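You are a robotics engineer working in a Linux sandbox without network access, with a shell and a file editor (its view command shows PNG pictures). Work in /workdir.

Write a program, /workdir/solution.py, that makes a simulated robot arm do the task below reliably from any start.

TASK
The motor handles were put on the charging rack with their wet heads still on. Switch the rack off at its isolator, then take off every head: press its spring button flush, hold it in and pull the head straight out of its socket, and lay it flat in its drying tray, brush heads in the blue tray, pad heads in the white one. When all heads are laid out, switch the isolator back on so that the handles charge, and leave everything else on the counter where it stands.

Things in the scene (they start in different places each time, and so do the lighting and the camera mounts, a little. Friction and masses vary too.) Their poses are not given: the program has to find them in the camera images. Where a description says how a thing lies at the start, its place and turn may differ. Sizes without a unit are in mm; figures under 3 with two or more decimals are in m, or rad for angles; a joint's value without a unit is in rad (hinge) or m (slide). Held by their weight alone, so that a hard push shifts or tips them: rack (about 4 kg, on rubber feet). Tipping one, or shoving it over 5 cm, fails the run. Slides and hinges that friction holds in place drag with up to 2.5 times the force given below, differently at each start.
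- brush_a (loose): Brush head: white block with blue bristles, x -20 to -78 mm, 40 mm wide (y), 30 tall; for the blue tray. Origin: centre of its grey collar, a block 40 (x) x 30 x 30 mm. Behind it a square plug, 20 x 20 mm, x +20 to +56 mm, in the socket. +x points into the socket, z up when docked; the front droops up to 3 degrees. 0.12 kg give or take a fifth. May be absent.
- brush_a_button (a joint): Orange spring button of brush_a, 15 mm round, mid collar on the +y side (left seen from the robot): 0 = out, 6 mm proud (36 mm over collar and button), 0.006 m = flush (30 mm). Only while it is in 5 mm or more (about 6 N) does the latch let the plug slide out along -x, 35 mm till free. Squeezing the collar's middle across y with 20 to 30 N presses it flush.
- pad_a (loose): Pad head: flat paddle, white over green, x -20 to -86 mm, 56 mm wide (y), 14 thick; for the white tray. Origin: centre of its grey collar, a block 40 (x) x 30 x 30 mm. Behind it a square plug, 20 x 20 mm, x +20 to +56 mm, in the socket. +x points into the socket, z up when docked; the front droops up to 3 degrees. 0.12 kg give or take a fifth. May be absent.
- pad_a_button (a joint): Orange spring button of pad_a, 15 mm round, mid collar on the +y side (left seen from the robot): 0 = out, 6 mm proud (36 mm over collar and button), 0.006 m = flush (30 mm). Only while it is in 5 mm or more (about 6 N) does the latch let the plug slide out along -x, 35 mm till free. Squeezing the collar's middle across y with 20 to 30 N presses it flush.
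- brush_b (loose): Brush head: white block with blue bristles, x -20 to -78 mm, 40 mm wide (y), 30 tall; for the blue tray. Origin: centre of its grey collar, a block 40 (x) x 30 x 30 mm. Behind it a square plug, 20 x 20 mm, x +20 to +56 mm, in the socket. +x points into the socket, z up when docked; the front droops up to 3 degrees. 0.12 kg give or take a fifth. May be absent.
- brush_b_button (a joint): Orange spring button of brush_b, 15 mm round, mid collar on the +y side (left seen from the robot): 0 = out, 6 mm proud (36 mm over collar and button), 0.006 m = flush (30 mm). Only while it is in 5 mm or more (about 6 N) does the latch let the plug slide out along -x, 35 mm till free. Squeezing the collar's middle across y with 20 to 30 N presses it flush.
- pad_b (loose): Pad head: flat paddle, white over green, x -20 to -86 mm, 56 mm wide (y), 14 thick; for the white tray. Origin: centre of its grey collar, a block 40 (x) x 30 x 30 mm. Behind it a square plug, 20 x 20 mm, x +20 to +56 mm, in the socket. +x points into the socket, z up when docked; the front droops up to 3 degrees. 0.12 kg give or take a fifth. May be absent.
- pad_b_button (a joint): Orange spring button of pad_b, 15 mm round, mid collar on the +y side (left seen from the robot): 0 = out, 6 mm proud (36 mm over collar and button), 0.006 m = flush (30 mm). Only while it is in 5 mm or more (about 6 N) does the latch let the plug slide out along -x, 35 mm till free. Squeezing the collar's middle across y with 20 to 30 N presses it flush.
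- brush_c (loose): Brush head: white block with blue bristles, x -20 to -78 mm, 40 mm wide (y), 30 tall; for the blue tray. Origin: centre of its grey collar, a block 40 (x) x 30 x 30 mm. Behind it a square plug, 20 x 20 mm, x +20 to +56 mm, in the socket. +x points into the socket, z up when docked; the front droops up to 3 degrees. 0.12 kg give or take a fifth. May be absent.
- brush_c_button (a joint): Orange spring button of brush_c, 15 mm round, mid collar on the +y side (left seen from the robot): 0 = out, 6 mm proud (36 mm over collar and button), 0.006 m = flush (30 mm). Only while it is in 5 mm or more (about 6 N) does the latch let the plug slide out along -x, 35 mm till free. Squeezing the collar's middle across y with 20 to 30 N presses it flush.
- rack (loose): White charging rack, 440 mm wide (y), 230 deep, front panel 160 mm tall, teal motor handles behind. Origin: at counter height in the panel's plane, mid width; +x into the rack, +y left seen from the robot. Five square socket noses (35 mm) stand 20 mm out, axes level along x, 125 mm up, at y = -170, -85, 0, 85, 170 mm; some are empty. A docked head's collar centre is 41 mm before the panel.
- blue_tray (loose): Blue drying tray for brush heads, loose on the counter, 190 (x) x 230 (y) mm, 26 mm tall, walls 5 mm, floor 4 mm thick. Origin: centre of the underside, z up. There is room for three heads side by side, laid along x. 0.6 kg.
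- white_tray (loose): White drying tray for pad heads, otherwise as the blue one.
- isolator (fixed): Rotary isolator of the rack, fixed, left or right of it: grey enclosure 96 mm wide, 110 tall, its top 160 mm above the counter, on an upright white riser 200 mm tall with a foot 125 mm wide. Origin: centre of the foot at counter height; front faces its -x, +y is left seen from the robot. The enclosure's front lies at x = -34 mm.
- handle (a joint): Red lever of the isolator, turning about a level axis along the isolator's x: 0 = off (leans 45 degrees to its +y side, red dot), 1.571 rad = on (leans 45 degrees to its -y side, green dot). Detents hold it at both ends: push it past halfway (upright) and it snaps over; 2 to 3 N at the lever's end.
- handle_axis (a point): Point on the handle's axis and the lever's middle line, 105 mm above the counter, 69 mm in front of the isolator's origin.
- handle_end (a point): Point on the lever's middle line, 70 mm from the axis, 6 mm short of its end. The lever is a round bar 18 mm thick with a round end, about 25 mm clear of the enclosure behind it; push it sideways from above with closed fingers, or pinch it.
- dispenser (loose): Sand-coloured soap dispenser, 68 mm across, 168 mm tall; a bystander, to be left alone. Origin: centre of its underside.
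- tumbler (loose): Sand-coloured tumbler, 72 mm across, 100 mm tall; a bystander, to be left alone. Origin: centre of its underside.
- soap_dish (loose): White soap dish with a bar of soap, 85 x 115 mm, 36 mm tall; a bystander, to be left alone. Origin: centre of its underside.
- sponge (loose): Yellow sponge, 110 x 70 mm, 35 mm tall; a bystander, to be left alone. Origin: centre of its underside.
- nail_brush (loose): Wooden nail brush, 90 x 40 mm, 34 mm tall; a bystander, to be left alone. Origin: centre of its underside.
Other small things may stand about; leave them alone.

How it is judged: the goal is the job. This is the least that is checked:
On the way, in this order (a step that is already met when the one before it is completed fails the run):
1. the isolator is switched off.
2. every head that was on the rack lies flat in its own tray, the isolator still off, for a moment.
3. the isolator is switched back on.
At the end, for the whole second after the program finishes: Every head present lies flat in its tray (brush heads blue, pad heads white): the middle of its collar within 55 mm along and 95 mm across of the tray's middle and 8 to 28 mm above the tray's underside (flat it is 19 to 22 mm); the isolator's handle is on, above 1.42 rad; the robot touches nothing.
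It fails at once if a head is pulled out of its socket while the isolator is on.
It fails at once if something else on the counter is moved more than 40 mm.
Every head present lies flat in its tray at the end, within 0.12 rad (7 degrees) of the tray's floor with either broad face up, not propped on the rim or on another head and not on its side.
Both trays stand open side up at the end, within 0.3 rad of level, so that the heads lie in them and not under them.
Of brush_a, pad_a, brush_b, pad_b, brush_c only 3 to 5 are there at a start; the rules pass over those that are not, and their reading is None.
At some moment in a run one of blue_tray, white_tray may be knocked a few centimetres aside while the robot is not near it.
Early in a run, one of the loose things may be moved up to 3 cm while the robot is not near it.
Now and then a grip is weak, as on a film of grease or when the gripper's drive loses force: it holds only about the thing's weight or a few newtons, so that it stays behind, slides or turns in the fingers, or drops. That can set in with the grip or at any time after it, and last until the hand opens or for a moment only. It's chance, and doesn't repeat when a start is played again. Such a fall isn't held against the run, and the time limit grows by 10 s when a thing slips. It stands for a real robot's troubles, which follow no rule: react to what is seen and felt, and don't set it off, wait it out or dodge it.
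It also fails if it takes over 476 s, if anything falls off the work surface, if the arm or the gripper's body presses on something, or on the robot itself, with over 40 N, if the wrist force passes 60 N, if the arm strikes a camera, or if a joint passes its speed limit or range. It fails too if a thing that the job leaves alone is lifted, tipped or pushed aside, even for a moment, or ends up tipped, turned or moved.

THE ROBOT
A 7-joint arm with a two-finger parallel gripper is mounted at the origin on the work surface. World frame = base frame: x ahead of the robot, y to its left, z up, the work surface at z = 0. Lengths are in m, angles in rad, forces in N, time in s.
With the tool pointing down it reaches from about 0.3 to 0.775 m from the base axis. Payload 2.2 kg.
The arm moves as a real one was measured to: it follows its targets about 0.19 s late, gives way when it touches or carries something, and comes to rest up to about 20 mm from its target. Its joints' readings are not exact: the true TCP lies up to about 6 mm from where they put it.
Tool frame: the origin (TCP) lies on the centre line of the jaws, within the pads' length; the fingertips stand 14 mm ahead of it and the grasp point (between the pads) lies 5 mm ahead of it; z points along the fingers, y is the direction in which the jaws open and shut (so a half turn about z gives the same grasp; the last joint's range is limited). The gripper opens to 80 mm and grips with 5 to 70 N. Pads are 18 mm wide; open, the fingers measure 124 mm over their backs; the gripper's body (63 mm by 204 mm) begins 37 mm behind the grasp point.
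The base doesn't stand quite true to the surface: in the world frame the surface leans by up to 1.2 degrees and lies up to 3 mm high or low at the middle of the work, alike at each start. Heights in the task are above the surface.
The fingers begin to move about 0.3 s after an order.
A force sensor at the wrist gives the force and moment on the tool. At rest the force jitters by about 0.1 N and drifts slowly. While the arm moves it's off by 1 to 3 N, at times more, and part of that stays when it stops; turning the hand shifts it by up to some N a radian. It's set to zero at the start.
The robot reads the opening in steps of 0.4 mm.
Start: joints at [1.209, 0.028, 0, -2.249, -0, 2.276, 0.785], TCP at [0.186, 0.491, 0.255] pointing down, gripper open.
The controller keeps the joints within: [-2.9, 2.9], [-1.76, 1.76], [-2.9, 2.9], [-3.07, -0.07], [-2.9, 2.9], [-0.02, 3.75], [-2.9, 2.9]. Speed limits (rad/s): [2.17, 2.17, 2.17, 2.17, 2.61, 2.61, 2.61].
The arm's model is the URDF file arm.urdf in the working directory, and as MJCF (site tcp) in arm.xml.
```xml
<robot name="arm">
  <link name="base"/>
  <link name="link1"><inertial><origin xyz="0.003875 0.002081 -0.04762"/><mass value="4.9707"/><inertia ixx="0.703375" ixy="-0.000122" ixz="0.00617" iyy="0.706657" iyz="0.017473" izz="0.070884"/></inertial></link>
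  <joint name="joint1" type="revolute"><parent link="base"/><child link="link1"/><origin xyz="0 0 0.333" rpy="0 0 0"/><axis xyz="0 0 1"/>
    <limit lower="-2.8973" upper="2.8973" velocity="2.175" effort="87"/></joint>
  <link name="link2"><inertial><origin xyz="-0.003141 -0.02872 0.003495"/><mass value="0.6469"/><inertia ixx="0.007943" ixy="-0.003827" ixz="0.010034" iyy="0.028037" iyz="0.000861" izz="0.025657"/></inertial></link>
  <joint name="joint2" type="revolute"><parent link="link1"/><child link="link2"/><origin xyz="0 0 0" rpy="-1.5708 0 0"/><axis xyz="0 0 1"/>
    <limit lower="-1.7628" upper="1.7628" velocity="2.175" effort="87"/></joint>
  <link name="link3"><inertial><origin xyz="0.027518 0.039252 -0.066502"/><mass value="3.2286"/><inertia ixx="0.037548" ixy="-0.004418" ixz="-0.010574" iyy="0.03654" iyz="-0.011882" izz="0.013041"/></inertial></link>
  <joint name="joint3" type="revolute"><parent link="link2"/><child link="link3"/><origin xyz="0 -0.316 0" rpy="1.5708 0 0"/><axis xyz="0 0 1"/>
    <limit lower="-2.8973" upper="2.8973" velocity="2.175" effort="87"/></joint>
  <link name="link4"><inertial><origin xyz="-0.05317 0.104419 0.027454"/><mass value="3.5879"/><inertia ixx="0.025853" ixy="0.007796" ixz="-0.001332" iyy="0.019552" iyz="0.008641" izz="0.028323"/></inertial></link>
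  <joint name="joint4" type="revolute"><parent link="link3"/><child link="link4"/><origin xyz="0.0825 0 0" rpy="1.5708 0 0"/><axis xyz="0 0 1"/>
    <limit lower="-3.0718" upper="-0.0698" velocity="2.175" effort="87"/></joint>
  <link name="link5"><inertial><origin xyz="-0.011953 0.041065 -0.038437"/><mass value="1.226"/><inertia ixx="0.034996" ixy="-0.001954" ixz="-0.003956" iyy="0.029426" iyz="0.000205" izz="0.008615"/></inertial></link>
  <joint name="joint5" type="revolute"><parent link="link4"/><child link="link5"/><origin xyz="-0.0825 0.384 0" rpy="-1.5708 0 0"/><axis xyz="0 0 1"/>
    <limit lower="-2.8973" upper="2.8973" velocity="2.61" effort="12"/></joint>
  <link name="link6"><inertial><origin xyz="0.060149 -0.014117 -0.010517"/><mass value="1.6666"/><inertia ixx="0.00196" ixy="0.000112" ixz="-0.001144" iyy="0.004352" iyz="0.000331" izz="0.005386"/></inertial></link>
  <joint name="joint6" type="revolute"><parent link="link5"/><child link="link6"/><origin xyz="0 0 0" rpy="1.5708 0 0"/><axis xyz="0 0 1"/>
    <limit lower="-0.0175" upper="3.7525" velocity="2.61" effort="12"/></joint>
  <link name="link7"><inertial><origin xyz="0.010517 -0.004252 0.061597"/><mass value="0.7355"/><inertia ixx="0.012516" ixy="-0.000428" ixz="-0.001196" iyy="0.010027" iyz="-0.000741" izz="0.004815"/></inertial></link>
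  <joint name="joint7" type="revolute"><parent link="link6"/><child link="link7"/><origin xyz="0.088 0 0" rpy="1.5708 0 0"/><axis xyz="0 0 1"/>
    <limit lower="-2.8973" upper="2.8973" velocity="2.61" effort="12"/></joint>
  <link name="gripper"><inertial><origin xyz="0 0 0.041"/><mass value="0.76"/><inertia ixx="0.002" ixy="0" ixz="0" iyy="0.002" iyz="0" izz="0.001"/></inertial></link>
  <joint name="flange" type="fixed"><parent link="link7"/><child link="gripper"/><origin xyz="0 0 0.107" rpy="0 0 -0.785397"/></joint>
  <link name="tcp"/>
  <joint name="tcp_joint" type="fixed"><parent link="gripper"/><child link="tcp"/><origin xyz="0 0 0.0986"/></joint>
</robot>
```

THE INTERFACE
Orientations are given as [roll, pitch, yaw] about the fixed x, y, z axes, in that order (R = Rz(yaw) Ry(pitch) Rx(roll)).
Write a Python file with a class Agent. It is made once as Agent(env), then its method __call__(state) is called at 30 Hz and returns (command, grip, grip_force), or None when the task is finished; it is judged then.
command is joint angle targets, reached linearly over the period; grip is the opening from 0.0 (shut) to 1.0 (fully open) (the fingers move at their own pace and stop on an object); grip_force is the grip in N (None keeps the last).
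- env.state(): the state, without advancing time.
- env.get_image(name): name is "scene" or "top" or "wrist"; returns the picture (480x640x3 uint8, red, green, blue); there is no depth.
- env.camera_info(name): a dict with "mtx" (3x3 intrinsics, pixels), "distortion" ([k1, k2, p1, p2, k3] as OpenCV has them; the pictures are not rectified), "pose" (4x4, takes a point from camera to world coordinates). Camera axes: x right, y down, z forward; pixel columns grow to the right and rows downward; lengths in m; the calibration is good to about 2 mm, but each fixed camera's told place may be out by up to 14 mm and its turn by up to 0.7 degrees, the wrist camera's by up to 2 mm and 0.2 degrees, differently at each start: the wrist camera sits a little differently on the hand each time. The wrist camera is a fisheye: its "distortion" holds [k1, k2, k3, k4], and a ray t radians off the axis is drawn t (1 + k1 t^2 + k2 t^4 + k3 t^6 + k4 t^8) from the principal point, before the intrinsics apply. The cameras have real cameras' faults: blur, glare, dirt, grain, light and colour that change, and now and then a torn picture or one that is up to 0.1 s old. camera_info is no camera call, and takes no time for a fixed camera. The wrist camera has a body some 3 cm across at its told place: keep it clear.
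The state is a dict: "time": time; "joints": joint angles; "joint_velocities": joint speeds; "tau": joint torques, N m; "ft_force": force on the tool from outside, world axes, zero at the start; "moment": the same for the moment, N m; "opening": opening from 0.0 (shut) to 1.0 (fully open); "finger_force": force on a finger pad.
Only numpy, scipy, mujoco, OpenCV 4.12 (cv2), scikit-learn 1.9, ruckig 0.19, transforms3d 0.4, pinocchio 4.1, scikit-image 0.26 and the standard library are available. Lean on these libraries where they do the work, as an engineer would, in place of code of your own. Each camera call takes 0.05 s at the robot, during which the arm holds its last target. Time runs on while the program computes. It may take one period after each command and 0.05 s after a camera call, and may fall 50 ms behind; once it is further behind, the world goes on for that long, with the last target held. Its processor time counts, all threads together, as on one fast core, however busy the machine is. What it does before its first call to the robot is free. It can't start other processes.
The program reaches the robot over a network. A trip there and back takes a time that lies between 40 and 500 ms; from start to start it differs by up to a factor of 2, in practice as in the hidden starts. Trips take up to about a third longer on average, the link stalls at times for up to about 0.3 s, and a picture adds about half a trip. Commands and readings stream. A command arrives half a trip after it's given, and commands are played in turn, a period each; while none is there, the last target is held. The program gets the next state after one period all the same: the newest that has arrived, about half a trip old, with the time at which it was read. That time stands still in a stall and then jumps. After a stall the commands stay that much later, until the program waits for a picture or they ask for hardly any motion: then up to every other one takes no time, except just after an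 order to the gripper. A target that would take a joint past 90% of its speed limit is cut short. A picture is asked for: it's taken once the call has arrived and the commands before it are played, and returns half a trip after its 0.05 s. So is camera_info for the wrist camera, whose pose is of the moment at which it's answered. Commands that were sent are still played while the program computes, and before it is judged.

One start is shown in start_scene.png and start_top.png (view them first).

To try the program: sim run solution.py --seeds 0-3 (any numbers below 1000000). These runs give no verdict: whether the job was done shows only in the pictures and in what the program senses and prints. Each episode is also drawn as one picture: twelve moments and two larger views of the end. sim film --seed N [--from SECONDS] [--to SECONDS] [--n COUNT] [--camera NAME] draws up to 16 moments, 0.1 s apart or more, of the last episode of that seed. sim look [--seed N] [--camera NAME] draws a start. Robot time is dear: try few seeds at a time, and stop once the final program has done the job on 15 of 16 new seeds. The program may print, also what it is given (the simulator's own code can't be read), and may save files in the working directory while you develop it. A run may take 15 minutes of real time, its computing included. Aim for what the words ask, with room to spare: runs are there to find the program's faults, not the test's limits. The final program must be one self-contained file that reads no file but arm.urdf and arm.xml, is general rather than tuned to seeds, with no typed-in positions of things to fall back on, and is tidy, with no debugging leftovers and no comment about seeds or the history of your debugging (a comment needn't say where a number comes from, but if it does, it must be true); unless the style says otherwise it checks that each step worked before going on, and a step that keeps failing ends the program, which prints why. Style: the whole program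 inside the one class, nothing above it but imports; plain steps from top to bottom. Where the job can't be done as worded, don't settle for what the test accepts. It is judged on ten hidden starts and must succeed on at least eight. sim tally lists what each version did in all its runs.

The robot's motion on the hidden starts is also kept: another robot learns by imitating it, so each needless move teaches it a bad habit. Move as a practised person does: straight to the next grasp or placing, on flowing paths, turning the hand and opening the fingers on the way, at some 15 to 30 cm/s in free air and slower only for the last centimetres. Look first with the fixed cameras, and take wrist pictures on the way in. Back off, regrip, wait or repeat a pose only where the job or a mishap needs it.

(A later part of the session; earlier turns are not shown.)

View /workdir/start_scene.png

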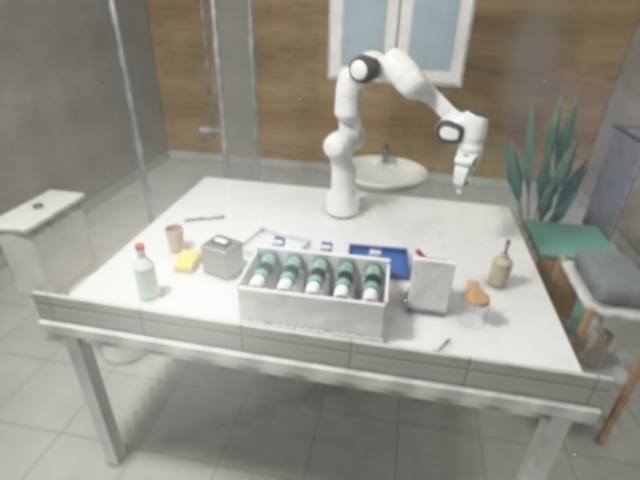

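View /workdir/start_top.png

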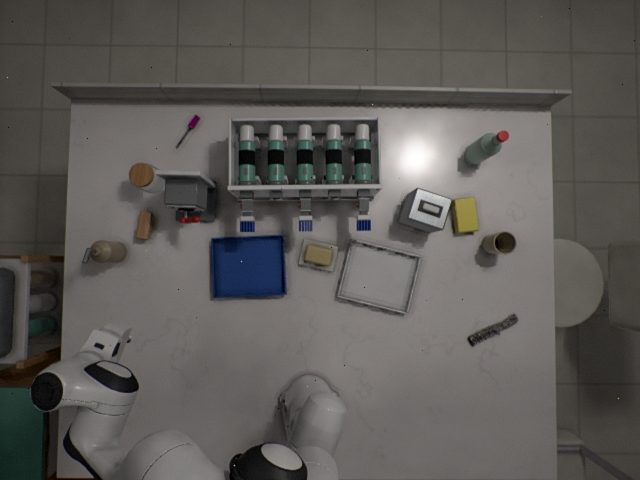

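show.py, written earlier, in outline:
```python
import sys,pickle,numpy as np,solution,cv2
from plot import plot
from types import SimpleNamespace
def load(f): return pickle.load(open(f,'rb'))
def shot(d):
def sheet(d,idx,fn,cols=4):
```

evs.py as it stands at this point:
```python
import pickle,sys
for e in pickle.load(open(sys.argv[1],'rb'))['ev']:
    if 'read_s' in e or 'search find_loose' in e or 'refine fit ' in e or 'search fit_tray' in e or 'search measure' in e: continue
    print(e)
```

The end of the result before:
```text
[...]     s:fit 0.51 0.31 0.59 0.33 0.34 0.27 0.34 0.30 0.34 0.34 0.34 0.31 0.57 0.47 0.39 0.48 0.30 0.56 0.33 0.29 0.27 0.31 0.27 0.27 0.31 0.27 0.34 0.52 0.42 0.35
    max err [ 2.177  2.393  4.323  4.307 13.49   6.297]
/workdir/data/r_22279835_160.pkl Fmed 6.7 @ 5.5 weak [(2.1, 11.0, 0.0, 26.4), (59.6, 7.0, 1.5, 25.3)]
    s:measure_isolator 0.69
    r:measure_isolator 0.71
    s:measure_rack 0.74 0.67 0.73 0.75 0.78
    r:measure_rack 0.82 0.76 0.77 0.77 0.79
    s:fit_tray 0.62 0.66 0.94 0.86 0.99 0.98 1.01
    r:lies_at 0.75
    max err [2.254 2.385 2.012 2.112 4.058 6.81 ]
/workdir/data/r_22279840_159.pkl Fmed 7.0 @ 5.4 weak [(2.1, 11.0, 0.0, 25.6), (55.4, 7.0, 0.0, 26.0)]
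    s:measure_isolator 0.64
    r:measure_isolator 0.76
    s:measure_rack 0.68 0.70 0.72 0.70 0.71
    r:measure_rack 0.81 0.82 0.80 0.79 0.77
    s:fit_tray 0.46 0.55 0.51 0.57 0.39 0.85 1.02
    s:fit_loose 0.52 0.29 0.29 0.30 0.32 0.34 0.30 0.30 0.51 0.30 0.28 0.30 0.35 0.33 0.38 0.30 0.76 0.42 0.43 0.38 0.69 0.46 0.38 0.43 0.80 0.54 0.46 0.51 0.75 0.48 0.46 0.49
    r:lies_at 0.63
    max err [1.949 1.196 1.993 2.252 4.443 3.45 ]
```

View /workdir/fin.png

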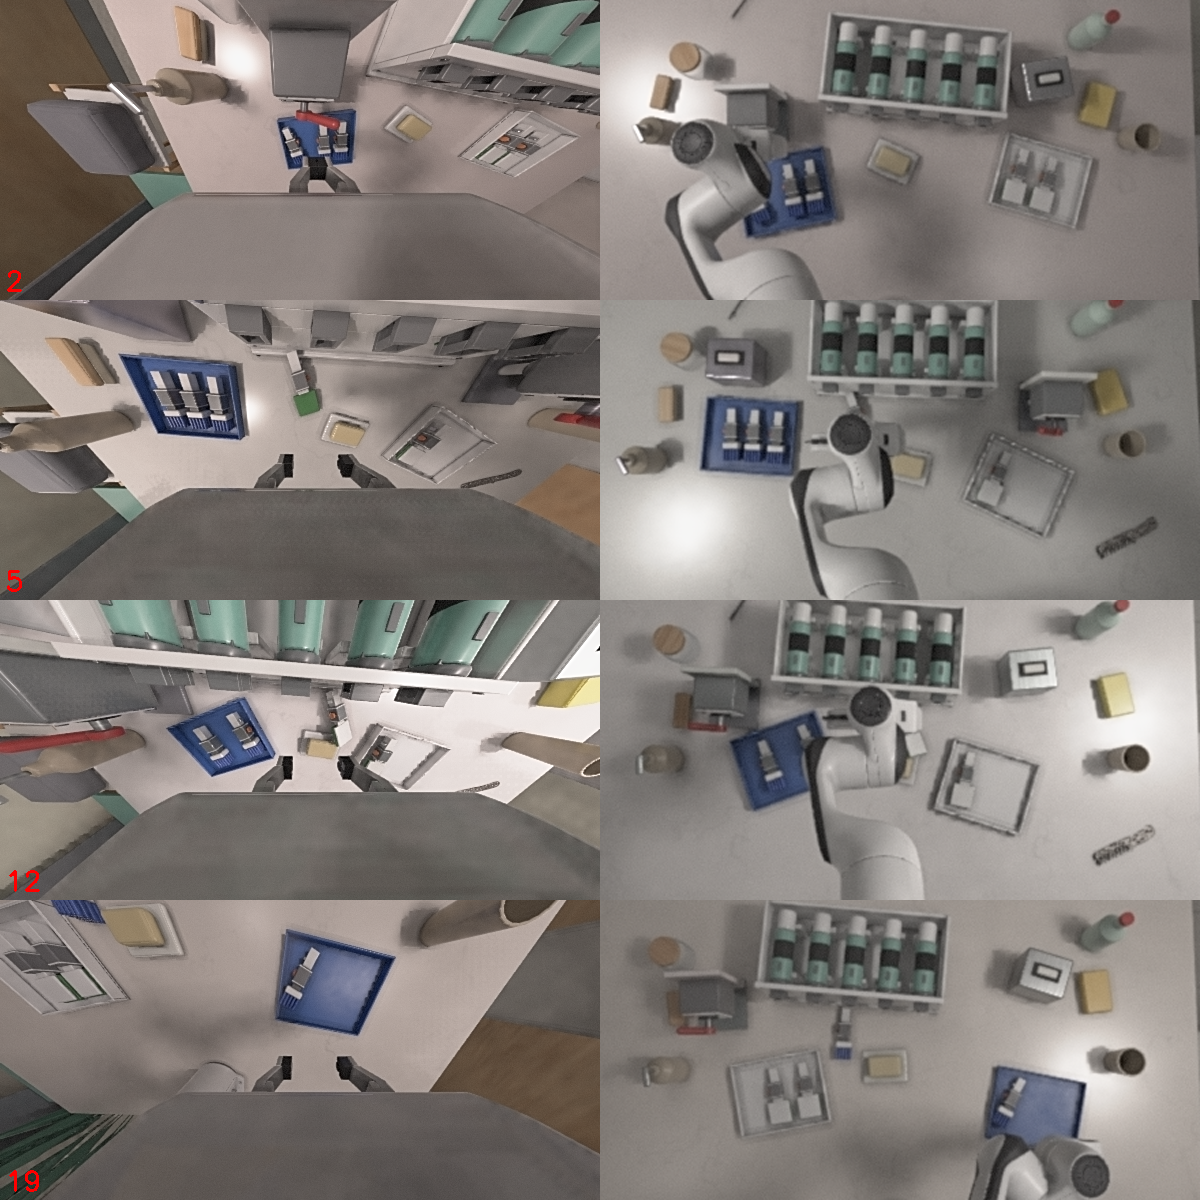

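```bash
cd /workdir; cat > seg.py <<'E'
from show import *
d=load(sys.argv[1]); a,b=map(float,sys.argv[2:4])
for l in d['log'][::int(sys.argv[4]) if len(sys.argv)>4 else 4]:
    s=l[0]
    if a<s['time']<b: print(f"{s['time']:.2f} gap {s['opening']*80:.1f} cmd {l[2]*80:.0f} ff {s['finger_force']:.1f}",s['ft_force'].round(1),(A.hand_of(s['joints'])[:3]*1e3).round())
E
python seg.py data/r_22279792_155.pkl 10.8 14; echo; python seg.py data/r_22279833_157.pkl 13 16; echo;python seg.py data/r_22279833_157.pkl 48.5 53;  python evs.py data/r_22279833_157.pkl | grep -v -e ' fit ' -e fit_loose -e fit_tray; python -c "
from show import *
d=load('data/r_22279833_157.pkl'); sheet(d,range(3,len(d['shots'])),'m2.png',5)"
```

View /workdir/m2.png

```text
10.88 gap 62.0 cmd 0 ff 0.0 [-0.7 -0.5 -0. ] [519. 138. 126.]
11.01 gap 54.3 cmd 0 ff 0.0 [-0.6 -0.5  0.4] [519. 138. 126.]
11.14 gap 41.3 cmd 0 ff 0.0 [-0.4 -0.5 -0. ] [519. 138. 126.]
11.27 gap 29.8 cmd 0 ff 30.1 [-6.3 -4.2  2.5] [519. 139. 126.]
11.41 gap 29.8 cmd 0 ff 30.0 [-2.3 -0.6  2. ] [519. 138. 126.]
11.54 gap 32.5 cmd 0 ff 4.5 [-0.3  0.6  0.1] [519. 138. 126.]
11.68 gap 33.3 cmd 0 ff 4.3 [-0.9 -0.3  0.2] [519. 139. 126.]
11.80 gap 33.3 cmd 0 ff 4.3 [-0.9  0.2  0.1] [519. 139. 126.]
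11.94 gap 33.3 cmd 0 ff 4.3 [ 0.5 -0.2  0.3] [518. 139. 126.]
12.07 gap 33.3 cmd 0 ff 4.3 [ 0.4  0.3 -0.2] [513. 139. 126.]
12.20 gap 31.8 cmd 0 ff 0.0 [-0.3 -1.1 -0. ] [505. 140. 126.]
12.34 gap 29.8 cmd 0 ff 5.5 [ 7.3 -2.3  0. ] [498. 140. 127.]
12.47 gap 29.8 cmd 0 ff 5.8 [10.1 -2.2  0.8] [498. 141. 132.]
12.60 gap 30.2 cmd 0 ff 7.3 [13.4 -2.2  1. ] [497. 141. 136.]
12.73 gap 29.8 cmd 0 ff 7.8 [15.4 -1.5  1.8] [495. 141. 141.]
12.88 gap 11.9 cmd 62 ff 0.0 [-0.4  0.5 -0.4] [478. 142. 146.]
13.01 gap 0.8 cmd 62 ff 0.0 [-0.9  0.  -0.9] [453. 147. 155.]
13.14 gap 0.4 cmd 62 ff 0.0 [ 0.3 -1.3  1.3] [435. 153. 170.]
13.28 gap 0.4 cmd 62 ff 0.0 [ 0.3 -0.3  1. ] [416. 171. 178.]
13.40 gap 0.4 cmd 62 ff 0.0 [-0.7  0.3 -0.2] [394. 196. 176.]
13.54 gap 0.8 cmd 62 ff 0.0 [-2.6  1.9 -0.7] [381. 213. 174.]
13.67 gap 10.3 cmd 62 ff 0.0 [-2.4  0.9 -0. ] [393. 206. 178.]
13.81 gap 24.5 cmd 62 ff 0.0 [-0.5 -0.8  0.5] [424. 182. 184.]

13.12 gap 62.0 cmd 0 ff 0.0 [ 0.5 -0.2 -0. ] [ 548. -181.  128.]
13.26 gap 52.8 cmd 0 ff 0.0 [ 0.6 -0.4  0.1] [ 548. -182.  128.]
13.39 gap 39.8 cmd 0 ff 1.3 [-0.3  1.   0.9] [ 549. -181.  128.]
13.52 gap 29.8 cmd 0 ff 29.9 [0.8 0.3 0.1] [ 549. -180.  128.]
13.65 gap 29.8 cmd 0 ff 29.9 [0.8 0.1 0. ] [ 549. -180.  128.]
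13.78 gap 32.1 cmd 0 ff 5.0 [0.5 0.6 0.5] [ 549. -180.  128.]
13.92 gap 32.5 cmd 0 ff 4.8 [0.3 0.5 0.2] [ 549. -180.  128.]
14.05 gap 32.5 cmd 0 ff 4.8 [1.1 0.3 0.3] [ 549. -180.  128.]
14.19 gap 32.5 cmd 0 ff 4.8 [1.6 0.6 0.3] [ 546. -180.  127.]
14.32 gap 32.1 cmd 0 ff 4.8 [1.6 0.4 0.3] [ 538. -180.  127.]
14.45 gap 29.8 cmd 0 ff 4.7 [1.4 0.  0.2] [ 529. -179.  127.]
14.59 gap 29.8 cmd 0 ff 5.9 [ 9.6 -0.7 -0.1] [ 526. -179.  131.]
14.72 gap 29.8 cmd 0 ff 6.2 [12.2  0.2  2.3] [ 525. -179.  136.]
14.85 gap 30.2 cmd 0 ff 7.2 [14.5 -0.7  2.5] [ 523. -179.  141.]
14.98 gap 26.8 cmd 0 ff 0.0 [4.4 0.2 1.5] [ 518. -179.  149.]
15.12 gap 3.1 cmd 62 ff 0.0 [-0.1 -0.4 -1.2] [ 491. -179.  153.]
15.24 gap 0.4 cmd 62 ff 0.0 [-0.6 -1.3  0.5] [ 475. -177.  165.]
15.39 gap 0.4 cmd 62 ff 0.0 [ 0.1 -2.5  0.2] [ 465. -161.  177.]
15.52 gap 0.4 cmd 62 ff 0.0 [-0.3  0.6 -1. ] [ 465. -131.  178.]
15.66 gap 1.5 cmd 62 ff 0.0 [-0.1  2.4 -0.9] [ 468. -111.  177.]
15.78 gap 11.9 cmd 62 ff 0.0 [ 0.4  1.1 -0.5] [ 480. -125.  183.]
15.92 gap 25.3 cmd 62 ff 0.0 [ 0.2 -1.5  0.2] [ 498. -156.  191.]

48.52 gap 62.0 cmd 0 ff 0.0 [ 0.4 -0.5  0.2] [553. -96. 126.]
48.65 gap 54.3 cmd 0 ff 0.0 [ 0.6 -0.4  0.4] [553. -96. 126.]
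48.80 gap 39.8 cmd 0 ff 0.2 [ 0.  -0.1  0.2] [553. -96. 126.]
48.93 gap 29.8 cmd 0 ff 30.0 [0.1 0.4 0.3] [553. -95. 126.]
49.07 gap 29.8 cmd 0 ff 30.0 [ 0.3 -0.2  0.4] [553. -95. 126.]
49.20 gap 29.8 cmd 0 ff 12.2 [ 0.4 -0.2  0.5] [553. -95. 126.]
49.33 gap 29.8 cmd 0 ff 10.1 [ 0.3 -0.   0.5] [553. -95. 126.]
49.47 gap 29.8 cmd 0 ff 10.1 [ 1.  -0.   0.5] [553. -95. 126.]
49.60 gap 29.8 cmd 0 ff 10.1 [ 2.4 -0.5  0.1] [551. -95. 126.]
49.73 gap 29.8 cmd 0 ff 10.1 [ 1.6 -0.1  0.2] [543. -94. 126.]
49.86 gap 29.8 cmd 0 ff 10.1 [ 1.4  0.1 -0.1] [534. -94. 126.]
50.00 gap 29.8 cmd 0 ff 10.7 [10.3  1.6 -0.3] [530. -94. 129.]
50.12 gap 29.8 cmd 0 ff 10.6 [11.9  1.   1.4] [529. -94. 133.]
50.27 gap 29.8 cmd 0 ff 10.7 [14.7 -0.   1.6] [527. -93. 139.]
50.39 gap 23.0 cmd 62 ff 0.0 [ 3.8 -0.2  2.4] [524. -93. 148.]
50.52 gap 2.3 cmd 62 ff 0.0 [-0.3 -0.1 -1.3] [498. -93. 152.]
50.66 gap 0.4 cmd 62 ff 0.0 [-1.1 -0.9  0.5] [479. -90. 165.]
50.79 gap 0.4 cmd 62 ff 0.0 [ 0.9 -1.9  2.1] [470. -75. 176.]
50.92 gap 0.4 cmd 62 ff 0.0 [0.7 1.  0.2] [468. -46. 176.]
51.06 gap 3.1 cmd 62 ff 0.0 [-1.3  1.8 -0.6] [473. -35. 178.]
51.20 gap 16.1 cmd 62 ff 0.0 [ 0.1 -0.2 -0.3] [493. -56. 185.]
51.88 gap 62.0 cmd 62 ff 0.0 [ 0.4 -0.2  0.1] [516. -95. 192.]
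52.02 gap 62.0 cmd 62 ff 0.0 [ 0.7 -0.2  0. ] [516. -95. 192.]
52.16 gap 62.0 cmd 62 ff 0.0 [ 0.6 -0.3  0.2] [516. -95. 192.]
52.29 gap 62.0 cmd 62 ff 0.0 [ 0.5 -0.2  0.2] [516. -95. 192.]
52.42 gap 62.0 cmd 62 ff 0.0 [-0.1  0.   1.1] [517. -95. 190.]
52.55 gap 62.0 cmd 62 ff 0.0 [-0.1 -1.2  1. ] [522. -96. 182.]
52.69 gap 62.0 cmd 62 ff 0.0 [ 0.9  0.2 -0.6] [533. -95. 164.]
52.83 gap 62.0 cmd 0 ff 0.0 [ 0.5 -0.2 -0.3] [543. -95. 149.]
52.96 gap 62.0 cmd 0 ff 0.0 [ 0.7 -0.1 -0.4] [547. -95. 139.]
shot 0 t=0.6 by job err=[-0.001 -0.    -0.003 -0.001 -0.002  0.001] v=0.001 gap=80.0
   search find_rack [594.  -8.   0.] [ 0.   0.  -2.9] q=0.75 0.31s
   refine find_rack [593.1  -9.8  -0.1] [ 0.  -0.  -2.9] q=0.88 0.02s
   search find_isolator [ 545.7 -375.5    0. ] [0. 0. 0.] q=0.60 0.16s
   search find_isolator [ 852.4 -484.5    0. ] [0. 0. 0.] q=0.15 0.19s
   search find_trays [493.3 360.4  -0.1] [ 0.   0.  -5.7] q=0.99 0.33s
   search find_trays [ 345.3 -303.6   -0.1] [  0.    0.  -25.8] q=0.62 0.34s
shot 1 t=6.2 by measure_isolator err=[-0.035  2.173  0.26   1.593 -0.581  6.297] v=0.004 gap=0.4
   refine measure_isolator [ 551.8 -386.5    1.2] [-0.1  0.1 -2.7] q=0.84 0.02s
shot 2 t=9.3 by switch err=[-0.489  2.393 -0.467  1.531 -0.959  5.049] v=0.002 gap=0.4
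shot 3 t=11.6 by measure_rack err=[-0.917  0.568 -0.247 -1.391 -0.349  1.395] v=0.002 gap=62.0
   refine measure_rack [599.5 -14.9  -0.2] [-0.5 -0.  -3. ] q=0.79 0.02s
shot 4 t=16.5 by measure_rack err=[ -2.177  -1.876  -3.812   1.567 -11.859  -2.057] v=0.002 gap=62.0
   refine measure_rack [599.5 -15.4  -0.7] [-0.8 -0.  -3.1] q=0.81 0.02s
   search find_in_socket [ 549.5 -178.4  125.7] [-0.8 -0.  -3.1] q=0.65 0.02s
   refine find_in_socket [ 548.7 -178.9  123.4] [-0.8 -1.  -4. ] q=0.61 0.01s
shot 5 t=22.9 by measure_tray err=[ 0.956 -1.931  0.011 -4.191  1.062 -2.007] v=0.005 gap=29.8
shot 6 t=25.5 by lay_in_tray err=[-0.549 -2.152  0.462 -4.307 -1.184  0.76 ] v=0.003 gap=47.1
   refine lies_at [507.5 420.2  20.4] [-0.  -0.  -5.7] q=0.48 0.01s
shot 7 t=28.2 by measure_rack err=[-0.653 -0.101 -0.771  0.311 -0.023  0.806] v=0.001 gap=62.0
   refine measure_rack [598.1 -12.8   0.2] [-0.4 -0.1 -2.9] q=0.75 0.02s
shot 8 t=32.7 by measure_rack err=[-0.787 -0.177 -0.229 -1.342 -0.622 -0.35 ] v=0.001 gap=61.2
   refine measure_rack [598.  -13.   -0.3] [-0.4 -0.1 -2.9] q=0.73 0.04s
   search find_in_socket [533.6 158.6 122.3] [-0.4 -0.1 -2.9] q=0.09 0.04s
shot 9 t=34.3 by find_loose err=[-1.543 -0.468  0.277 -0.552  1.29  -0.146] v=0.002 gap=50.1
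shot 10 t=36.3 by measure_rack err=[ 0.973  0.479 -0.19   0.567 -0.027 -0.611] v=0.002 gap=62.0
   refine measure_rack [598.5 -13.    0.4] [-0.4 -0.1 -3. ] q=0.75 0.04s
shot 11 t=42.0 by measure_tray err=[ 0.429 -0.404 -0.474 -1.613  0.063  1.413] v=0.001 gap=29.8
shot 12 t=44.5 by lay_in_tray err=[ 0.025  0.667 -0.038  0.983 -1.03   1.868] v=0.002 gap=47.1
   refine lies_at [ 381.5 -240.7   24.4] [ -0.1  -0.2 -27.1] q=0.51 0.01s
shot 13 t=47.0 by measure_rack err=[ 0.025  0.279 -1.238  0.764 -1.936 -0.723] v=0.002 gap=62.0
   refine measure_rack [599.5 -14.5  -0.1] [-0.6 -0.1 -3.1] q=0.82 0.02s
shot 14 t=51.8 by measure_rack err=[ -1.666  -2.075  -4.323   0.568 -13.49   -2.206] v=0.002 gap=62.0
   refine measure_rack [599.5 -14.7  -0.2] [-0.8 -0.1 -3.1] q=0.84 0.04s
   search find_in_socket [553.8 -92.9 124.8] [-0.8 -0.1 -3.1] q=0.65 0.03s
   refine find_in_socket [553.1 -93.6 123.2] [-0.7 -1.7 -3.9] q=0.58 0.02s
shot 15 t=57.9 by measure_tray err=[ 0.075  1.025 -0.343 -3.926 -0.24  -1.376] v=0.008 gap=29.8
shot 16 t=60.4 by lay_in_tray err=[ 0.625 -1.348  3.333 -3.765  0.515 -3.736] v=0.001 gap=47.1
   refine lies_at [502.3 362.7  16.6] [-0.2 -0.1 -4.9] q=0.62 0.01s
shot 17 t=63.6 by measure_rack err=[ 0.186  1.163 -1.023 -0.897  0.718  3.15 ] v=0.001 gap=62.0
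   refine measure_rack [599.  -13.8   0.3] [-0.6 -0.1 -3. ] q=0.80 0.03s
shot 18 t=69.1 by measure_tray err=[ 0.11   0.532 -0.166 -1.816 -0.271 -0.175] v=0.001 gap=29.8
shot 19 t=71.7 by lay_in_tray err=[ 0.126 -1.518  0.803 -3.574 -1.326 -2.003] v=0.001 gap=47.1
   refine lies_at [496.5 307.1  19.7] [-0.2 -0.8 -3. ] q=0.58 0.01s
shot 20 t=74.3 by find_loose err=[-0.445  0.205 -1.015 -0.126 -0.364  0.765] v=0.001 gap=50.1
```

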